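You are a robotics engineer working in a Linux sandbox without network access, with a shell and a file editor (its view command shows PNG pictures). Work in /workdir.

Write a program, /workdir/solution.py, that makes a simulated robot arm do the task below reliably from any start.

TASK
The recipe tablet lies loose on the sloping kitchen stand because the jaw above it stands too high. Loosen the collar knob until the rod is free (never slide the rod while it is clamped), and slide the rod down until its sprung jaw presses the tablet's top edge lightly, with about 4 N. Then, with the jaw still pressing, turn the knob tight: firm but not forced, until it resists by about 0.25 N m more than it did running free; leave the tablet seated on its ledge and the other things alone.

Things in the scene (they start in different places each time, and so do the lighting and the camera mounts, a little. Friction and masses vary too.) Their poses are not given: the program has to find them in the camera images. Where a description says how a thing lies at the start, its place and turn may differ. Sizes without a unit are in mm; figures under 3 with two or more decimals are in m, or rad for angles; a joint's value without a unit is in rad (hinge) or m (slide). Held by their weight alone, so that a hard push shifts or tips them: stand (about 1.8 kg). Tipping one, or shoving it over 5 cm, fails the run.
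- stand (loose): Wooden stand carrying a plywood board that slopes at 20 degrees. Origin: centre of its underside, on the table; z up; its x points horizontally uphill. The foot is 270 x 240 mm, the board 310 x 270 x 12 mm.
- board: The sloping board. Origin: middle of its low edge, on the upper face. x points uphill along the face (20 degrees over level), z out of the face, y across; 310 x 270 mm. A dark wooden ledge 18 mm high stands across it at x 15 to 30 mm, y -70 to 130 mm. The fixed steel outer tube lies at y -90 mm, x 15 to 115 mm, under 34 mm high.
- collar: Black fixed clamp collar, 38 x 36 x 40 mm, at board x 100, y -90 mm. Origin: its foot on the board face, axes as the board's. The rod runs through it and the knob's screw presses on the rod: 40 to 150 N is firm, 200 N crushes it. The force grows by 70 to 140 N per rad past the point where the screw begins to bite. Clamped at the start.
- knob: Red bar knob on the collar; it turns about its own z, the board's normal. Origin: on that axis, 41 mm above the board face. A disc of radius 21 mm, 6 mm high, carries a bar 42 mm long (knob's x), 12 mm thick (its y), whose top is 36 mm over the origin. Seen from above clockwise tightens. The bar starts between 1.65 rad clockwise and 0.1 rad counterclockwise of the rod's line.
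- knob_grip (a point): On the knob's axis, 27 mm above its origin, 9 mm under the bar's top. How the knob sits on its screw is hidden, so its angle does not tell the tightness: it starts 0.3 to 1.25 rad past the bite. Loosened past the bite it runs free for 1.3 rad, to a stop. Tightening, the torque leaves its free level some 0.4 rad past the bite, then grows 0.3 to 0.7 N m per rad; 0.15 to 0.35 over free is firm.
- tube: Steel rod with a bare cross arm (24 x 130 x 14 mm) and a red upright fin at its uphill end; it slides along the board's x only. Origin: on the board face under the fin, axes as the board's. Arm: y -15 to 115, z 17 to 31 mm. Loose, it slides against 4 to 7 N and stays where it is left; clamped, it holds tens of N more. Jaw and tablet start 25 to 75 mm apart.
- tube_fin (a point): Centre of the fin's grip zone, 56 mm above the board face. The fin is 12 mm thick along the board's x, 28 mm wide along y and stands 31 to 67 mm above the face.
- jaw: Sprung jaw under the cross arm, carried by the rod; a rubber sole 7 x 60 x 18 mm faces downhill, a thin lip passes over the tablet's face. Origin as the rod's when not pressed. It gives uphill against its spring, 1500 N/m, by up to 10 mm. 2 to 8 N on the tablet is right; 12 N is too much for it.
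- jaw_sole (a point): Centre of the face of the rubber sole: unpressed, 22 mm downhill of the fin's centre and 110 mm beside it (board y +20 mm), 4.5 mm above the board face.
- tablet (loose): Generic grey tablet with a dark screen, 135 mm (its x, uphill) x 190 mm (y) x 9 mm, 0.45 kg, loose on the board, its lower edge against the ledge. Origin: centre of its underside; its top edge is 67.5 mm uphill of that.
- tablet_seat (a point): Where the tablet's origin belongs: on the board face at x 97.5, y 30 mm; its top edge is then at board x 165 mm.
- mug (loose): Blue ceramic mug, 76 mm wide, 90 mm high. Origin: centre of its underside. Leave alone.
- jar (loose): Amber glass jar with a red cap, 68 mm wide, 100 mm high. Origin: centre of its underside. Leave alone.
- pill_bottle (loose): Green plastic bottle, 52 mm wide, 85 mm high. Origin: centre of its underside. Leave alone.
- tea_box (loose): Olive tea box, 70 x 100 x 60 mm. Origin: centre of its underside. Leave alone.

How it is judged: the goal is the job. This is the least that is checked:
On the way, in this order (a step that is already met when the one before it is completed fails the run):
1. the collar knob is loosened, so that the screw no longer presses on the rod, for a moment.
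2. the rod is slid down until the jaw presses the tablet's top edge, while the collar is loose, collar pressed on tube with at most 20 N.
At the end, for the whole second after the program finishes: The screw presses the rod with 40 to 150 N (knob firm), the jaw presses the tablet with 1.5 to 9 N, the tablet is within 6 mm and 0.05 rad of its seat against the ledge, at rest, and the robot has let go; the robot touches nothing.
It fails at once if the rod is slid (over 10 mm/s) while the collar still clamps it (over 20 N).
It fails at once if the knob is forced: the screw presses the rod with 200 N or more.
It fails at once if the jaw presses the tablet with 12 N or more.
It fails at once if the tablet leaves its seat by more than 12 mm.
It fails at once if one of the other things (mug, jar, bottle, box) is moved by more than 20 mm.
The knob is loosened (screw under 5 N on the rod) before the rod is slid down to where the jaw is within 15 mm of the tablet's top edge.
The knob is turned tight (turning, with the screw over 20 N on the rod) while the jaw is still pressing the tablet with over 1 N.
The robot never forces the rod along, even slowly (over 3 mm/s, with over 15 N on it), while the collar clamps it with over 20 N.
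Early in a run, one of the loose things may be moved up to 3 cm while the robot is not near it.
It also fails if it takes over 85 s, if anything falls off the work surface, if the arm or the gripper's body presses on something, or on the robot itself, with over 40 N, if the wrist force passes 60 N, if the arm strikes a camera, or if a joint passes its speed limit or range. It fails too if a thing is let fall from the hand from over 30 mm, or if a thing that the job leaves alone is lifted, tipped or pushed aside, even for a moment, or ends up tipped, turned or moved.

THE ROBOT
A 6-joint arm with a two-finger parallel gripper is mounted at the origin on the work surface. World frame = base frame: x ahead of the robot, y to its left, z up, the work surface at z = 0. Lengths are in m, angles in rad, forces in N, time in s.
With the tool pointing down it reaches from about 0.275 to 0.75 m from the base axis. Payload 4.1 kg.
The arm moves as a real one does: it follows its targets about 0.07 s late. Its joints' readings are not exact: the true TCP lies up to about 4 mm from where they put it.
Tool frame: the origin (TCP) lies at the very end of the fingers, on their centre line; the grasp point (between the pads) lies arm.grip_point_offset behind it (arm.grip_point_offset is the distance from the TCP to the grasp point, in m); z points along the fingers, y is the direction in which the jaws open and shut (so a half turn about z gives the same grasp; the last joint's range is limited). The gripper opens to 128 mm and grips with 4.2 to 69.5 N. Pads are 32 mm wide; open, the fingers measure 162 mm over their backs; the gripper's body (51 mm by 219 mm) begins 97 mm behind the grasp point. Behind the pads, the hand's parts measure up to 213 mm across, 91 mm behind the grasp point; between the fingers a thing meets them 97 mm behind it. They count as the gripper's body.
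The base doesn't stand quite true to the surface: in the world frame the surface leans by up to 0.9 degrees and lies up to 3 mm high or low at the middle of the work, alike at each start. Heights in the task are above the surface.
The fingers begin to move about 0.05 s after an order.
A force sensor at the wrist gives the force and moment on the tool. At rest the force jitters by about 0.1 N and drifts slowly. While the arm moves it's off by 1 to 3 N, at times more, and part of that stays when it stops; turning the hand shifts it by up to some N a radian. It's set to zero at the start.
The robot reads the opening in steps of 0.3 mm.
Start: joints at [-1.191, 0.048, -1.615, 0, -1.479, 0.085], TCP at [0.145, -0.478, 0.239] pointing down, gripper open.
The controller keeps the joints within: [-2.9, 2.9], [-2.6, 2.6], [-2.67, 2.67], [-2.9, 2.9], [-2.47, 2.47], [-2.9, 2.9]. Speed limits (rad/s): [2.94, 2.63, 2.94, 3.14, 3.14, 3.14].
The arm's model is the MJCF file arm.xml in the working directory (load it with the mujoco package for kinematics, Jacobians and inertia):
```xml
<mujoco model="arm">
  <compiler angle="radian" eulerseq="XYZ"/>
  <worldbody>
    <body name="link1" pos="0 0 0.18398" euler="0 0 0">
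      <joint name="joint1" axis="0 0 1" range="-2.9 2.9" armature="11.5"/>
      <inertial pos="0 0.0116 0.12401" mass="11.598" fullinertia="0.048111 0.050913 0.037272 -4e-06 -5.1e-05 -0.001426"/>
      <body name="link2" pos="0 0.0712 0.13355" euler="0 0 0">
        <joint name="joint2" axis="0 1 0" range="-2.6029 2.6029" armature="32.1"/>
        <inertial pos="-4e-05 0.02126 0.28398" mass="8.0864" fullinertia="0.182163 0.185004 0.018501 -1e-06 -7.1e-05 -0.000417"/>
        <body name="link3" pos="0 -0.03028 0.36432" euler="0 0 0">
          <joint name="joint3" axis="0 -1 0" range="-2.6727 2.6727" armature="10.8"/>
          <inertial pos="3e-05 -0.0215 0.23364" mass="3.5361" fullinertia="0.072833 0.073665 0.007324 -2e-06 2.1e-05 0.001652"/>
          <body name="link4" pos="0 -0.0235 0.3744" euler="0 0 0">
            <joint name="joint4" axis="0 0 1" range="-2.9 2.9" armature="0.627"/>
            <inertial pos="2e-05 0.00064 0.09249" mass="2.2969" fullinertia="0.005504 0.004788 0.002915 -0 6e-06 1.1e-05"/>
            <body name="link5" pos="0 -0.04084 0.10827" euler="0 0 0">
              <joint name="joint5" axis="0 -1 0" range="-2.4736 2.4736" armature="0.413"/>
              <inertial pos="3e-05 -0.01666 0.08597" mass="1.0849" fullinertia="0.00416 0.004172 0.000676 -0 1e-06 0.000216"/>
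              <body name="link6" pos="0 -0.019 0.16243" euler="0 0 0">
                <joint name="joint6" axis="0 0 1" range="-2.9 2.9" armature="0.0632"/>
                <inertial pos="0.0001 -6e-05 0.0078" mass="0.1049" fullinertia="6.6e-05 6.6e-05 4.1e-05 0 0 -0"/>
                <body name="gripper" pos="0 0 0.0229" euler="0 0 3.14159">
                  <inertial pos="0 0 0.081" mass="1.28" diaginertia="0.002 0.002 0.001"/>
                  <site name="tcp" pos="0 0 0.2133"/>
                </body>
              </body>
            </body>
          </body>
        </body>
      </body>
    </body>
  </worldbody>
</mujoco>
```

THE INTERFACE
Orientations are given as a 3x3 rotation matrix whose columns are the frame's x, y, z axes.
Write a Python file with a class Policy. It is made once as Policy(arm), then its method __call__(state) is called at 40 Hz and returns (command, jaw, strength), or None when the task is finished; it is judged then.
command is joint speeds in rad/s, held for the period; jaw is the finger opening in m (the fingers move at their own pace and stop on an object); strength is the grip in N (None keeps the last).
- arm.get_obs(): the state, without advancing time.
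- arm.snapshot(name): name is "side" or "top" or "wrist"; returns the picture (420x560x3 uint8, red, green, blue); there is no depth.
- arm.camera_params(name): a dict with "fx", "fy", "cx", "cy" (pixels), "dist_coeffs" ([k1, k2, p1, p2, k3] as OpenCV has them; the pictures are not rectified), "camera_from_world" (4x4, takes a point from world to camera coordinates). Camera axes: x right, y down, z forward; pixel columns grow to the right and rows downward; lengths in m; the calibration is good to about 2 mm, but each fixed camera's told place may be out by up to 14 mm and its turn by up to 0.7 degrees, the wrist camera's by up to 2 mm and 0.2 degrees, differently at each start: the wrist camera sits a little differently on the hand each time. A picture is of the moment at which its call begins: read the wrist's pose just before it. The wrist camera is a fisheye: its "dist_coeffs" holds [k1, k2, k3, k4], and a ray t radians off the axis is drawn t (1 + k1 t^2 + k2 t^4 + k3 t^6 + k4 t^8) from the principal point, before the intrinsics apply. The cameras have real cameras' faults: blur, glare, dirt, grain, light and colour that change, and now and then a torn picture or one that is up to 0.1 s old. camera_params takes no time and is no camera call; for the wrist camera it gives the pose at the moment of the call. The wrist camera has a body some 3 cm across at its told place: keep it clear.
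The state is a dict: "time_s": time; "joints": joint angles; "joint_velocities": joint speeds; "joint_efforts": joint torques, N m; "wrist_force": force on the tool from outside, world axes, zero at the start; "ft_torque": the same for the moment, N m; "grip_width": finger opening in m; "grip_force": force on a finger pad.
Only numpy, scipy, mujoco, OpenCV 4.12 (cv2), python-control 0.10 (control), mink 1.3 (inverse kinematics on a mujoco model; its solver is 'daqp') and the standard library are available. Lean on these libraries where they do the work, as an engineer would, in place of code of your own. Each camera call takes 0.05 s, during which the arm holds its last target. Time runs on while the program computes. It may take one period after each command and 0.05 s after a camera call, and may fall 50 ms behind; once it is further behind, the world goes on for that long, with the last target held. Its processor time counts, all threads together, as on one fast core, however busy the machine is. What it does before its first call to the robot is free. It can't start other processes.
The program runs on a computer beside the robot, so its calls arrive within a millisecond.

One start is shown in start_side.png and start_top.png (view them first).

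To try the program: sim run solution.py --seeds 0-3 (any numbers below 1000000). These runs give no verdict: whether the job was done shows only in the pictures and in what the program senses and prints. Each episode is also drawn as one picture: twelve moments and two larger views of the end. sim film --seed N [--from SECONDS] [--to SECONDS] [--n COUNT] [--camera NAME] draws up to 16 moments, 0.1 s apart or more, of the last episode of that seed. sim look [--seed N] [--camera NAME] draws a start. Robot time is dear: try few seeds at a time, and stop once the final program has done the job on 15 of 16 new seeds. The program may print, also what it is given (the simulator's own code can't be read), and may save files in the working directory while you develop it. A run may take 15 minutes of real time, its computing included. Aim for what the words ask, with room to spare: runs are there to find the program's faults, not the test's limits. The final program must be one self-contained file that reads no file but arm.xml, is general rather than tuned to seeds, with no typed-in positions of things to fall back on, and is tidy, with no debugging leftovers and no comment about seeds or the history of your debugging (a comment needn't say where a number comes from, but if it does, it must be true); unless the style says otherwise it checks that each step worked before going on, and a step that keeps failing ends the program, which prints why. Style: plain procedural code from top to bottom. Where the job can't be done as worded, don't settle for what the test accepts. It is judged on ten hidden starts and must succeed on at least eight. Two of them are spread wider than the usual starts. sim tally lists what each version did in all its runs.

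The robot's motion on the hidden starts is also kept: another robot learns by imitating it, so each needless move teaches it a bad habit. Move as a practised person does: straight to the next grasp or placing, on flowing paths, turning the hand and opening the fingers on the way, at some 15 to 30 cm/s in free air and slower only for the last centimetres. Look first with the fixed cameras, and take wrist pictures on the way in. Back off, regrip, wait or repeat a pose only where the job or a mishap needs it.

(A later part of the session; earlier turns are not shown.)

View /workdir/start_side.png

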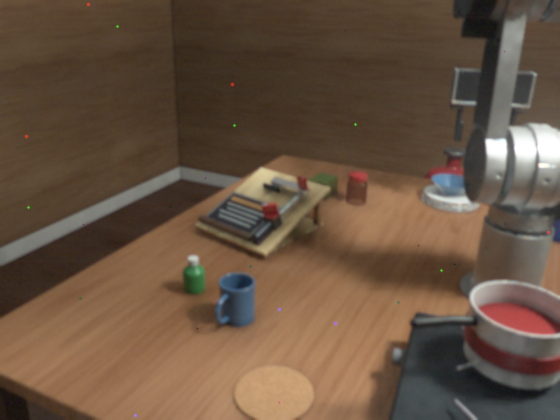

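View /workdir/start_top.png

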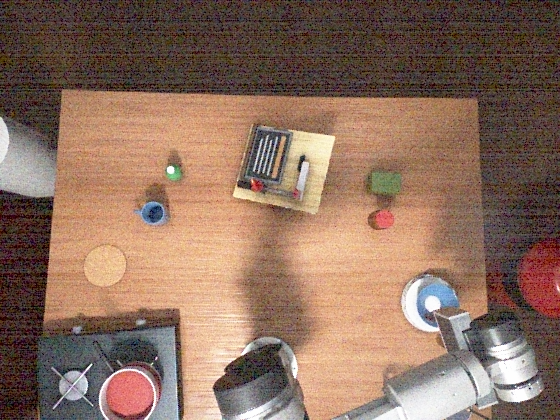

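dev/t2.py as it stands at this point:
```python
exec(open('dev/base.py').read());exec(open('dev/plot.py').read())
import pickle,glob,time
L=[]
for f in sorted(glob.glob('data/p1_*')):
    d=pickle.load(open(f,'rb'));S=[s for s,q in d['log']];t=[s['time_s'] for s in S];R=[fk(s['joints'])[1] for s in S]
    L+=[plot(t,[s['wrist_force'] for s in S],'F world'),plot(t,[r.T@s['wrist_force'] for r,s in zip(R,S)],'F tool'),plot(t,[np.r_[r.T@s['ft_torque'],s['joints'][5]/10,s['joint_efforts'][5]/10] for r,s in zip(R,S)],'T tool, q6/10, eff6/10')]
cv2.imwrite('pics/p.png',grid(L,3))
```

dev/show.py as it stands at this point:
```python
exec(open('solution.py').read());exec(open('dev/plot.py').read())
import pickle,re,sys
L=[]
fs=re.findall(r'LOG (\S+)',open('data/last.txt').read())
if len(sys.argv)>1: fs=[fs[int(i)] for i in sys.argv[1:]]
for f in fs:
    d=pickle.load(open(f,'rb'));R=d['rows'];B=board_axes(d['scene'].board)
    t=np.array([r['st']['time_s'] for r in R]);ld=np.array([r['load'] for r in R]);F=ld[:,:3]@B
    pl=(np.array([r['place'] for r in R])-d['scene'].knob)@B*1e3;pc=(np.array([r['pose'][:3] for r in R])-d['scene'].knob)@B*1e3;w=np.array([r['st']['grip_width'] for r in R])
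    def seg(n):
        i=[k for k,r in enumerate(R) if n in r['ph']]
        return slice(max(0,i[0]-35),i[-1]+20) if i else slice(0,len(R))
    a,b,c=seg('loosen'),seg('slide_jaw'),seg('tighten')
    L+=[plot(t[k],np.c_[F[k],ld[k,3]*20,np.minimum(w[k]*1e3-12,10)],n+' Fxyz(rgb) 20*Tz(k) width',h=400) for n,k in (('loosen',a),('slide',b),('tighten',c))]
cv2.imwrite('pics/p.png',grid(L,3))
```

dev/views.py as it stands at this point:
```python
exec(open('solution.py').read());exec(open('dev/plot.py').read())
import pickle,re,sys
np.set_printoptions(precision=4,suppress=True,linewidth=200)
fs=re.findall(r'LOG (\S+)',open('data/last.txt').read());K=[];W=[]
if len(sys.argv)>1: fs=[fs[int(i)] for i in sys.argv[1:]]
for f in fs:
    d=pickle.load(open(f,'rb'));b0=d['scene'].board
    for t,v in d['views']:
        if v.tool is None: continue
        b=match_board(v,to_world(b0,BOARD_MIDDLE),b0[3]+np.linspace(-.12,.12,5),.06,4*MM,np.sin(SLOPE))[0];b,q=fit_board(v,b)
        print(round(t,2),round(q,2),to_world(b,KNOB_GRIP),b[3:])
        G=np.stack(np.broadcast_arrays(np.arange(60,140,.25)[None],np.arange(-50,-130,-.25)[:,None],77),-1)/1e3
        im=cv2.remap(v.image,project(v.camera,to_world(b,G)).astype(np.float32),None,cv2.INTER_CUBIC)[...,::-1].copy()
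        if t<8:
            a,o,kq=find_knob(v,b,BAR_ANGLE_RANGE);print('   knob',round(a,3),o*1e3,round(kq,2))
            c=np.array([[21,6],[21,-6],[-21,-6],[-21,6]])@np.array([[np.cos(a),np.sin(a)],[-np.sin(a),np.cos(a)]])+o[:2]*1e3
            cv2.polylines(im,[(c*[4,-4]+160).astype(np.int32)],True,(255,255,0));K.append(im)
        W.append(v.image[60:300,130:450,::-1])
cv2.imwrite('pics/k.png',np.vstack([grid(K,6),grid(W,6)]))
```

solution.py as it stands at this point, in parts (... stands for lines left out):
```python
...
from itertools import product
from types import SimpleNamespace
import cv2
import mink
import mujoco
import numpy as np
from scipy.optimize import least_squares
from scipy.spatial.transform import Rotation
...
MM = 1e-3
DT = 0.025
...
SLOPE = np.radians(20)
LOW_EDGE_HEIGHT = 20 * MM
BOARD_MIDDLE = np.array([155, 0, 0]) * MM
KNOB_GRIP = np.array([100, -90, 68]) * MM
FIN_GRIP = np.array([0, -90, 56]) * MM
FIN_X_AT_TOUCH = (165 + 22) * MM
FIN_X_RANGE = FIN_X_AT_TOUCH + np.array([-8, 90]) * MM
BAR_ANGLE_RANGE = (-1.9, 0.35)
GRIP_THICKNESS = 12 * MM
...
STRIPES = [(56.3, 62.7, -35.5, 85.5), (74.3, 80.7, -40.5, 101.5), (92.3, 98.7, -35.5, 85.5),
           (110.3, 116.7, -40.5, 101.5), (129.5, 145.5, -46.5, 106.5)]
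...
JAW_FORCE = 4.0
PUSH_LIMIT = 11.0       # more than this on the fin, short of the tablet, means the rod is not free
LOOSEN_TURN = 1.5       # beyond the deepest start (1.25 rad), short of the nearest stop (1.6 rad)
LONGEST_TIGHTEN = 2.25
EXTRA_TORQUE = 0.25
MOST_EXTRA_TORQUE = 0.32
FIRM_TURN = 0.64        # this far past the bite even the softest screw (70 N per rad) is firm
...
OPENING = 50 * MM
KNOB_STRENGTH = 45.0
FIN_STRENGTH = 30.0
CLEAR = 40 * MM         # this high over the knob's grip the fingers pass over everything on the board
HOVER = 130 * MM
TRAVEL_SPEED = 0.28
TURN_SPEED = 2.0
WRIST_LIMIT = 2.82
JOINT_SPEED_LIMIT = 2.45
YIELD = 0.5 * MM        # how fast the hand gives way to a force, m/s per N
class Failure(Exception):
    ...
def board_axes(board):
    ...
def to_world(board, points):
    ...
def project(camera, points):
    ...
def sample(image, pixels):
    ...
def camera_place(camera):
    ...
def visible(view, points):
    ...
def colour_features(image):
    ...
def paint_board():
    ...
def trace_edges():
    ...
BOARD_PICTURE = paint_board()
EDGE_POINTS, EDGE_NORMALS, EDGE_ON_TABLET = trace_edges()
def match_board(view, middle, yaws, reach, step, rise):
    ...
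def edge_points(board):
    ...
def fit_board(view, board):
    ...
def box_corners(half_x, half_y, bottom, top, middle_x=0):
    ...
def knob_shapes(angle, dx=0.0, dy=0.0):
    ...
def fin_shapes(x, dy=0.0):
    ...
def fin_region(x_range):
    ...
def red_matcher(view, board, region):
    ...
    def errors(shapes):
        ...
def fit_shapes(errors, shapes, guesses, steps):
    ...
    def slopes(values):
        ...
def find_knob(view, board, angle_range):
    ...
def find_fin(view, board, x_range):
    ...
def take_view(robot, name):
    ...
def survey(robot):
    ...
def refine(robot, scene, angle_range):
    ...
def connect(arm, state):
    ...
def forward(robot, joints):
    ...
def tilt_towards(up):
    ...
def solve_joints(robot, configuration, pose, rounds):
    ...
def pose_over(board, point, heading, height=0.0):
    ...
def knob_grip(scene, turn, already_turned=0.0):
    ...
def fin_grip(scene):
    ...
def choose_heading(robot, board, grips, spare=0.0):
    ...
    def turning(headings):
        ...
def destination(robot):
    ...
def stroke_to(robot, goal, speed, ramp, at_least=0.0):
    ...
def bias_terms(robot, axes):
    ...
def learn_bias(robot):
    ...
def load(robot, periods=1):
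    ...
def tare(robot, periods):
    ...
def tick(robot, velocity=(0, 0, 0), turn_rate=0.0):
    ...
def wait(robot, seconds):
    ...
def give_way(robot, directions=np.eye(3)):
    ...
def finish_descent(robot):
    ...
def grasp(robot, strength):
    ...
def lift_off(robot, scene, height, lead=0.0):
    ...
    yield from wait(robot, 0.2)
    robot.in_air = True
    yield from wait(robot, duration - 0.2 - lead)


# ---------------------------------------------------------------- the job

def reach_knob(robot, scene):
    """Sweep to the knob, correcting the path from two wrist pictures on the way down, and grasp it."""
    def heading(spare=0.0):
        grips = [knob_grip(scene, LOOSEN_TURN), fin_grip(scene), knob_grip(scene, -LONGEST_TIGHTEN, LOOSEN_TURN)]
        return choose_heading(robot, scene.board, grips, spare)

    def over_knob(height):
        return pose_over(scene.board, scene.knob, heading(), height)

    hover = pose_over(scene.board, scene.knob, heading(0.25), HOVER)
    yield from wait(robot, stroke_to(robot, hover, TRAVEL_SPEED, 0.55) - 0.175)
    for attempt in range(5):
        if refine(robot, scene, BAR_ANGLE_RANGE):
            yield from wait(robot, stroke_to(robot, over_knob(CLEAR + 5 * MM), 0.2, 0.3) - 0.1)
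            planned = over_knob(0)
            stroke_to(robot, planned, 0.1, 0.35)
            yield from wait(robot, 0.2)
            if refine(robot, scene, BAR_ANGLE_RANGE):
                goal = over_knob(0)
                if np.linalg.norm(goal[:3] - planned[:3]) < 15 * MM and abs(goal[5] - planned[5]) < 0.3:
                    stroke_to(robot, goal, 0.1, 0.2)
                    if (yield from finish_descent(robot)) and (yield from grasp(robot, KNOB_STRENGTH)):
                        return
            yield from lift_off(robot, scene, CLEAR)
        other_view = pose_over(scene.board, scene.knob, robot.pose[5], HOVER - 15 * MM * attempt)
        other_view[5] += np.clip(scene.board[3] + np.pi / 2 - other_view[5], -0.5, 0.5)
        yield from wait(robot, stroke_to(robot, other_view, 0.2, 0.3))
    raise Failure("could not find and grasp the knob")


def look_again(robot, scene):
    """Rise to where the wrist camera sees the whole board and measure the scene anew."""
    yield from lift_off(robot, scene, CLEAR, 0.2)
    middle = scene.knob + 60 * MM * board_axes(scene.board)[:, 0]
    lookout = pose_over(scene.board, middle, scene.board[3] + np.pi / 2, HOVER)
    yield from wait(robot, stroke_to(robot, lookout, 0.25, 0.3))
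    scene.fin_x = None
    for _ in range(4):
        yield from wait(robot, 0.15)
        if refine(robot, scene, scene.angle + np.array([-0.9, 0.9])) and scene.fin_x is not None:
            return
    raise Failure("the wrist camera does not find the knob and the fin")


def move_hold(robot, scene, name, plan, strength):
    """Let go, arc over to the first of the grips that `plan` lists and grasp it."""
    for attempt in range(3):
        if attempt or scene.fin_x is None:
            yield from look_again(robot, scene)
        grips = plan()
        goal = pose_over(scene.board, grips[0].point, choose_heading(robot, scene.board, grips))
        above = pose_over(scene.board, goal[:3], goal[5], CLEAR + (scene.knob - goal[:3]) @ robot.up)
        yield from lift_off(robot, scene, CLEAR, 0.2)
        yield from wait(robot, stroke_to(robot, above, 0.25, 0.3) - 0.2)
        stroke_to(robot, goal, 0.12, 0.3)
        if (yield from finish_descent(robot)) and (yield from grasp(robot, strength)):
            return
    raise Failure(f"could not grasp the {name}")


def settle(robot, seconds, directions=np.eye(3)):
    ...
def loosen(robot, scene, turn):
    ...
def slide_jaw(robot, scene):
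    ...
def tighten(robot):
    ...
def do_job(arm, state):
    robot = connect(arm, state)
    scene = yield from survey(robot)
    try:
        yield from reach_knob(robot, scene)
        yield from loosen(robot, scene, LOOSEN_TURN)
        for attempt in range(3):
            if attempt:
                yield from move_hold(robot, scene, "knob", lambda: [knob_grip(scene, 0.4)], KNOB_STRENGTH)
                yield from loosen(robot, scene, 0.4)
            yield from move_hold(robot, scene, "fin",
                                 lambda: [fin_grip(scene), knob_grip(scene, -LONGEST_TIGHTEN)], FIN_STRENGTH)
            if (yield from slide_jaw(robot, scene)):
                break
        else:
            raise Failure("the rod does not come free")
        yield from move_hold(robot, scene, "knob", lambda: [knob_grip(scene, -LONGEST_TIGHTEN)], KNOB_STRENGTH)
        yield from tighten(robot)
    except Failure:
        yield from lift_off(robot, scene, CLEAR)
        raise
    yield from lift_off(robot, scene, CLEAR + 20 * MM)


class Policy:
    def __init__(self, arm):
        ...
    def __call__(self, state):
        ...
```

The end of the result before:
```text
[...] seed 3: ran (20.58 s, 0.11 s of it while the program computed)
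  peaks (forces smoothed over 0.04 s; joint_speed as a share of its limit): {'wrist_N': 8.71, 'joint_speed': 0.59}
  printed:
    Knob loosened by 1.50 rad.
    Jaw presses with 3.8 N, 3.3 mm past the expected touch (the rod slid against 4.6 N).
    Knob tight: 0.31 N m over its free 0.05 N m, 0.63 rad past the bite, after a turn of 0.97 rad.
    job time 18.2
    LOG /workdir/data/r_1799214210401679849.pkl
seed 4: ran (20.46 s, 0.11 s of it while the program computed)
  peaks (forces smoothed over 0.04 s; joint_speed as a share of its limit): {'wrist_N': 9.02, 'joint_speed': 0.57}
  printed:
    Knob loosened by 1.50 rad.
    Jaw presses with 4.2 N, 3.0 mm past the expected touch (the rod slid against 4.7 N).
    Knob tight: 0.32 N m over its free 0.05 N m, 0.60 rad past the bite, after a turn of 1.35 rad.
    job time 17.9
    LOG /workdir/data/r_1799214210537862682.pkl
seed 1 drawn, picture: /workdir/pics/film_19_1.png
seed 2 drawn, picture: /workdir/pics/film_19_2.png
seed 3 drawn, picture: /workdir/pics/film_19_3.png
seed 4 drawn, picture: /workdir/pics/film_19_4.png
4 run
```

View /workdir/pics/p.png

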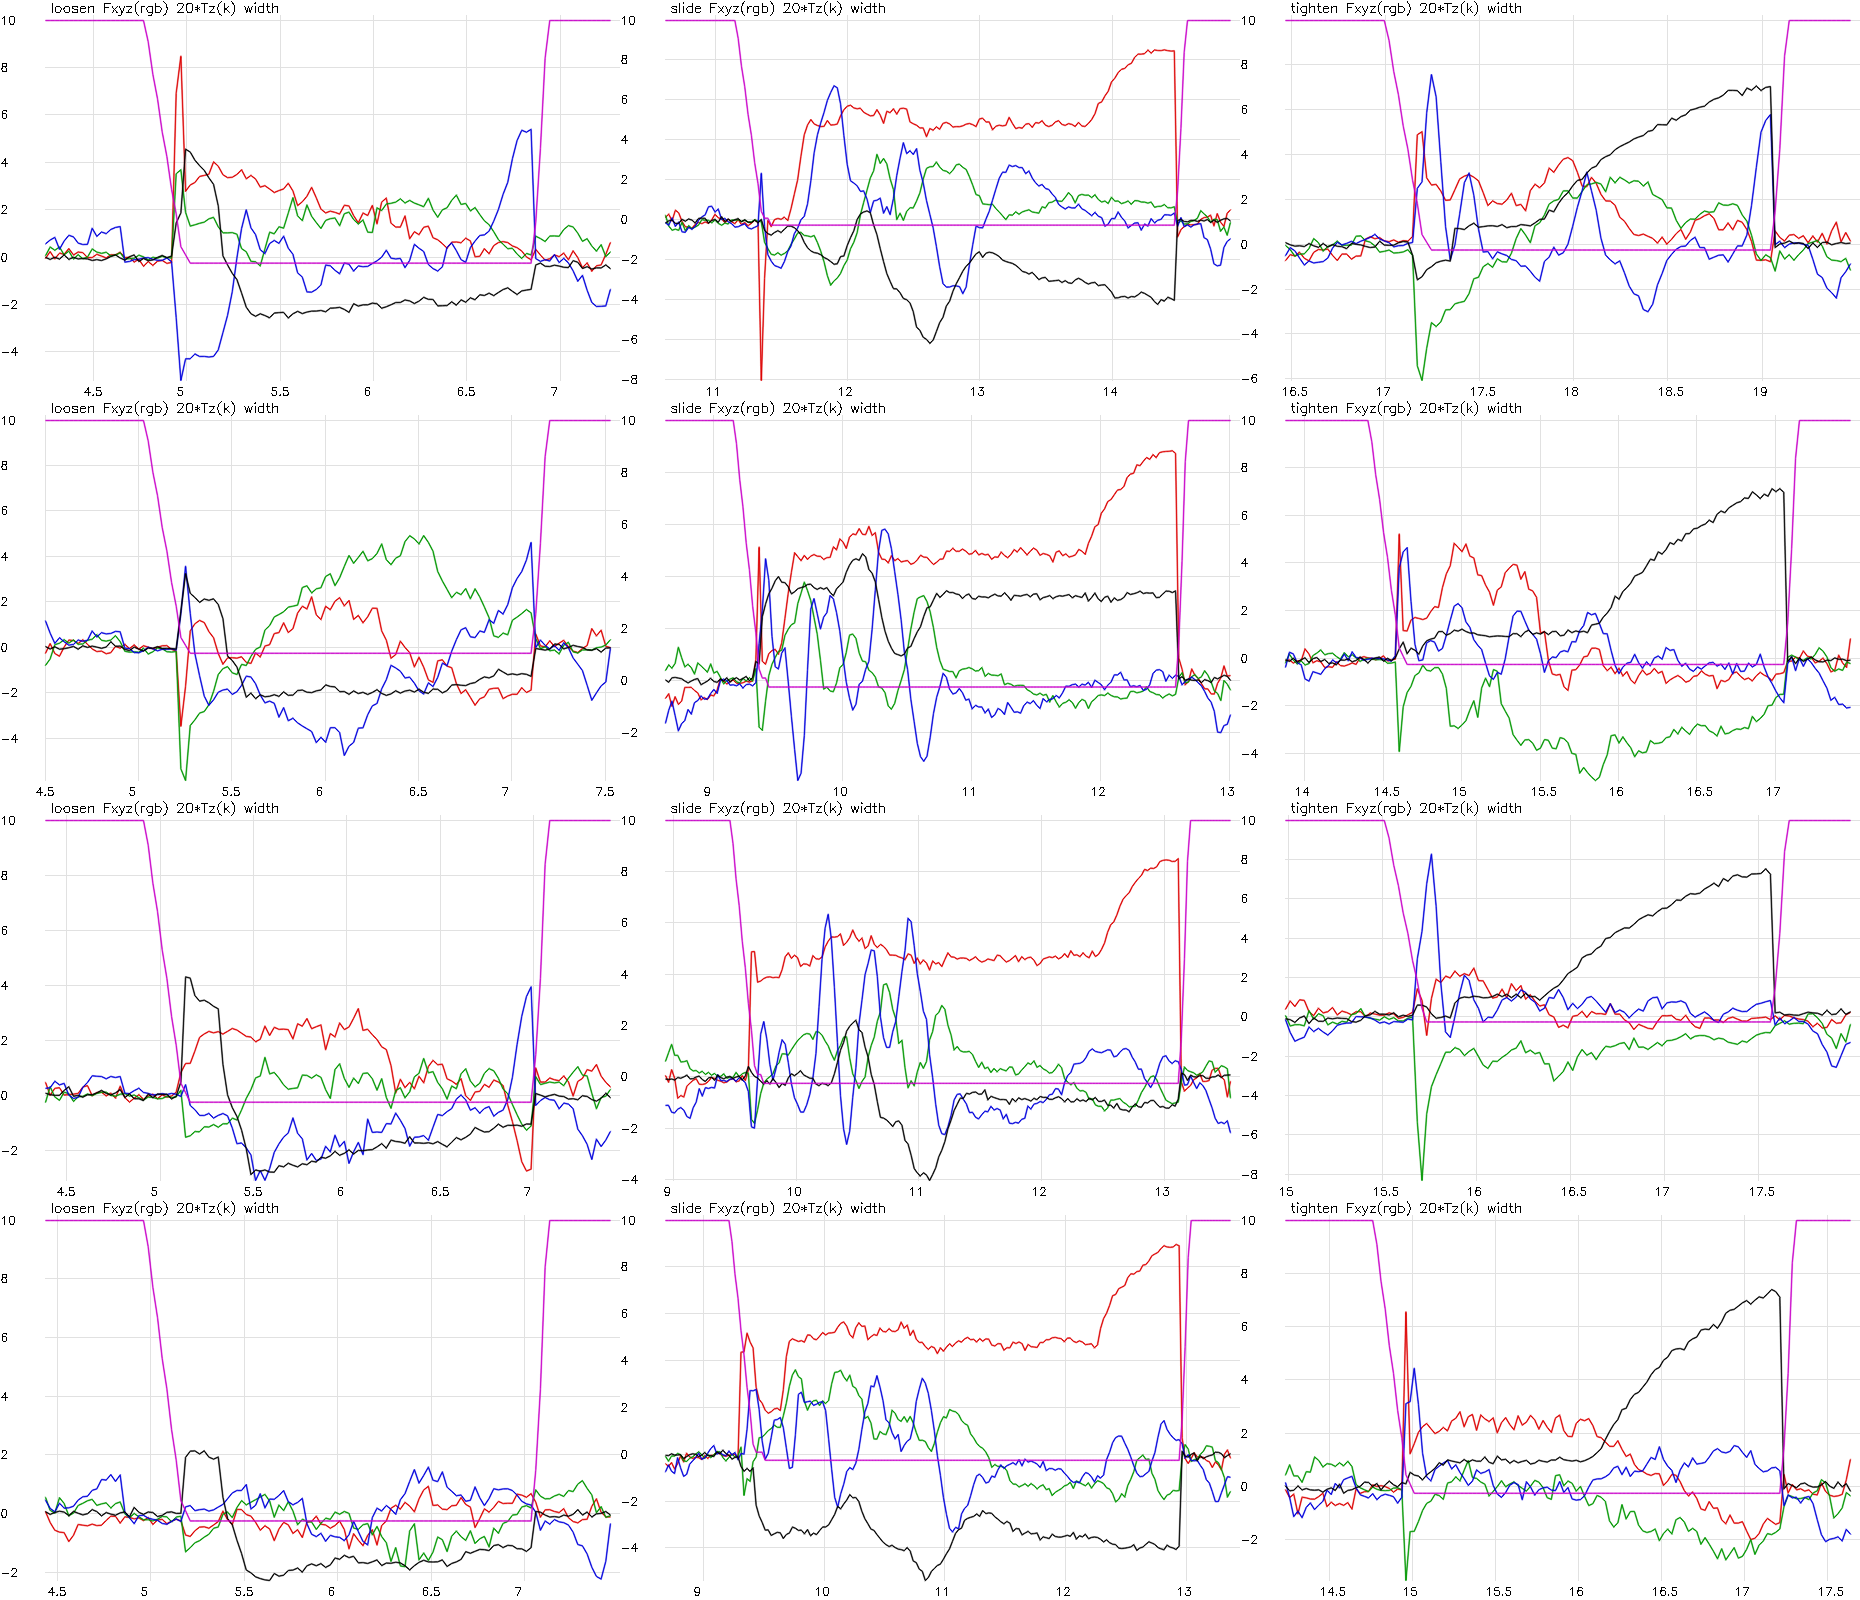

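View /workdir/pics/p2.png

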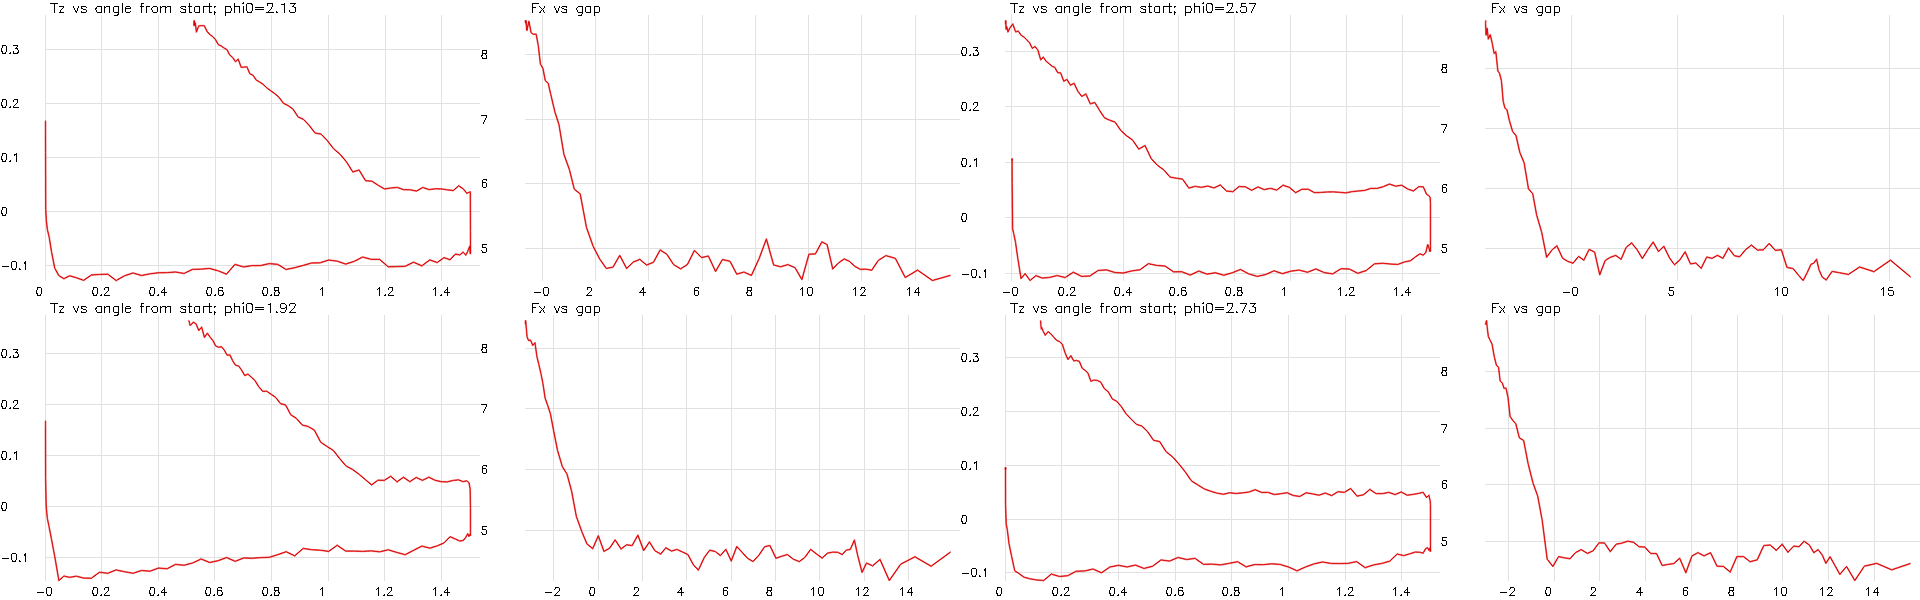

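```bash
cd /workdir; cat > dev/post.py <<'E'
exec(open('solution.py').read());exec(open('dev/plot.py').read())
import pickle,re,sys,itertools
np.set_printoptions(precision=3,suppress=True,linewidth=200)
fs=re.findall(r'LOG (\S+)',open('data/last.txt').read());K=[]
for f in fs:
    d=pickle.load(open(f,'rb'));b0=d['scene'].board;R=d['rows'];print()
    print([(k,round(next(g)['st']['time_s'],1)) for k,g in itertools.groupby(R,lambda r:[n for n in r['ph'] if n in('reach_knob','look_again','loosen','move_hold','slide_jaw','tighten','do_job','survey')][0])])
    v=d['views'][0][1];rough = match_board(v, (0.52, 0), np.radians(np.arange(-180, 180, 10)), 0.36, 9 * MM, 0)
    b,q=max((fit_board(v,g) for g in rough[:3]),key=lambda f:f[1]);print('top',round(q,2),np.array(find_fin(v,b,FIN_X_RANGE)),round(find_knob(v,b,BAR_ANGLE_RANGE)[0],2),to_world(b,KNOB_GRIP)*1e3,b[3])
    ti=[r for r in R if 'tighten' in r['ph']];ha=ti[-1]['pose'][5]-b0[3] if ti else 0
    for t,v in d['views'][1:-2]:
        if v.tool is None: continue
        b=match_board(v,to_world(b0,BOARD_MIDDLE),b0[3]+np.linspace(-.12,.12,5),.06,4*MM,np.sin(SLOPE))[0];b,q=fit_board(v,b)
        a,o,kq=find_knob(v,b,(-2.6,2));fx=find_fin(v,b,FIN_X_RANGE) if visible(v,to_world(b,fin_region(FIN_X_RANGE))).all() else (0,0)
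        print('%.2f agree %.2f knob %.3f q %.2f fin %.1f q %.2f tab %.1f yaw %.3f'%(t,q,a,kq,fx[0]*1e3,fx[1],b[6]*1e3,b[3]),to_world(b,KNOB_GRIP+o)*1e3)
    print('hand angle at the end %.3f'%((ha-a+np.pi/2)%np.pi-np.pi/2+a))
    G=np.stack(np.broadcast_arrays(np.arange(60,240,.3)[None],np.arange(70,-130,-.3)[:,None],15),-1)/1e3
    K.append(cv2.remap(v.image,project(v.camera,to_world(b,G)).astype(np.float32),None,cv2.INTER_CUBIC)[...,::-1].copy())
cv2.imwrite('pics/k.png',grid(K[:4],min(4,len(K))))
E
python3 dev/post.py
```

View /workdir/pics/k.png

```text

[('reach_knob', 0.2), ('loosen', 5.1), ('look_again', 6.8), ('move_hold', 9.2), ('slide_jaw', 11.5), ('move_hold', 14.4), ('tighten', 17.3), ('do_job', 19.0)]
top 0.85 [0.24  0.581] -0.94 [447.951  57.654 118.547] -1.254998711168915
2.87 agree 0.90 knob -1.005 q 0.82 fin 0.0 q 0.00 tab 0.3 yaw -1.254 [453.588  38.102 117.622]
3.79 agree 0.90 knob -1.009 q 0.81 fin 0.0 q 0.00 tab 0.4 yaw -1.255 [453.208  38.638 117.652]
8.74 agree 0.89 knob 0.500 q 0.84 fin 0.0 q 0.00 tab 0.4 yaw -1.254 [453.368  40.256 116.307]
8.94 agree 0.91 knob 0.514 q 0.83 fin 0.0 q 0.00 tab 0.4 yaw -1.255 [453.526  40.364 116.163]
9.14 agree 0.91 knob 0.519 q 0.84 fin 0.0 q 0.00 tab 0.3 yaw -1.255 [453.618  40.269 116.353]
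20.77 agree 0.88 knob -0.301 q 0.24 fin 0.0 q 0.00 tab 0.5 yaw -1.254 [453.31   41.272 116.658]
hand angle at the end -0.461

[('reach_knob', 0.2), ('loosen', 5.4), ('move_hold', 7.1), ('slide_jaw', 9.5), ('move_hold', 12.6), ('tighten', 14.8), ('do_job', 17.0)]
top 0.85 [0.223 0.917] -0.46 [558.39   56.571 126.584] -1.8576761351114996
3.10 agree 0.92 knob -0.573 q 0.87 fin 0.0 q 0.00 tab 0.2 yaw -1.859 [546.673  51.461 118.13 ]
4.05 agree 0.94 knob -0.574 q 0.83 fin 0.0 q 0.00 tab 0.2 yaw -1.859 [546.517  52.013 118.61 ]
18.70 agree 0.87 knob 0.001 q -0.40 fin 0.0 q 0.00 tab 0.7 yaw -1.857 [548.061  55.166 116.948]
hand angle at the end -0.597

[('reach_knob', 0.2), ('loosen', 5.3), ('move_hold', 7.0), ('slide_jaw', 9.8), ('move_hold', 13.1), ('tighten', 15.9), ('do_job', 17.5)]
top 0.92 [0.246 0.94 ] -0.98 [496.161  79.397 123.059] -1.510254409670348
3.03 agree 0.91 knob -1.208 q 0.88 fin 0.0 q 0.00 tab 0.6 yaw -1.511 [494.59   90.471 117.873]
3.93 agree 0.91 knob -1.225 q 0.85 fin 0.0 q 0.00 tab 0.6 yaw -1.512 [494.869  90.701 118.464]
19.13 agree 0.89 knob -0.522 q 0.06 fin 0.0 q 0.00 tab 0.5 yaw -1.513 [496.052  92.447 117.996]
hand angle at the end -0.721

[('reach_knob', 0.2), ('loosen', 5.3), ('move_hold', 7.0), ('slide_jaw', 9.6), ('move_hold', 12.9), ('tighten', 15.1), ('do_job', 17.2)]
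top 0.85 [0.253 0.85 ] -0.03 [465.75  111.952 114.327] -1.8711461485788274
3.11 agree 0.92 knob -0.394 q 0.93 fin 0.0 q 0.00 tab 0.2 yaw -1.861 [470.946 105.749 117.352]
3.98 agree 0.98 knob -0.415 q 0.83 fin 0.0 q 0.00 tab 0.2 yaw -1.861 [470.977 106.065 116.96 ]
19.01 agree 0.87 knob -0.024 q 0.07 fin 0.0 q 0.00 tab 0.4 yaw -1.863 [473.16  107.608 116.372]
hand angle at the end -0.290
```

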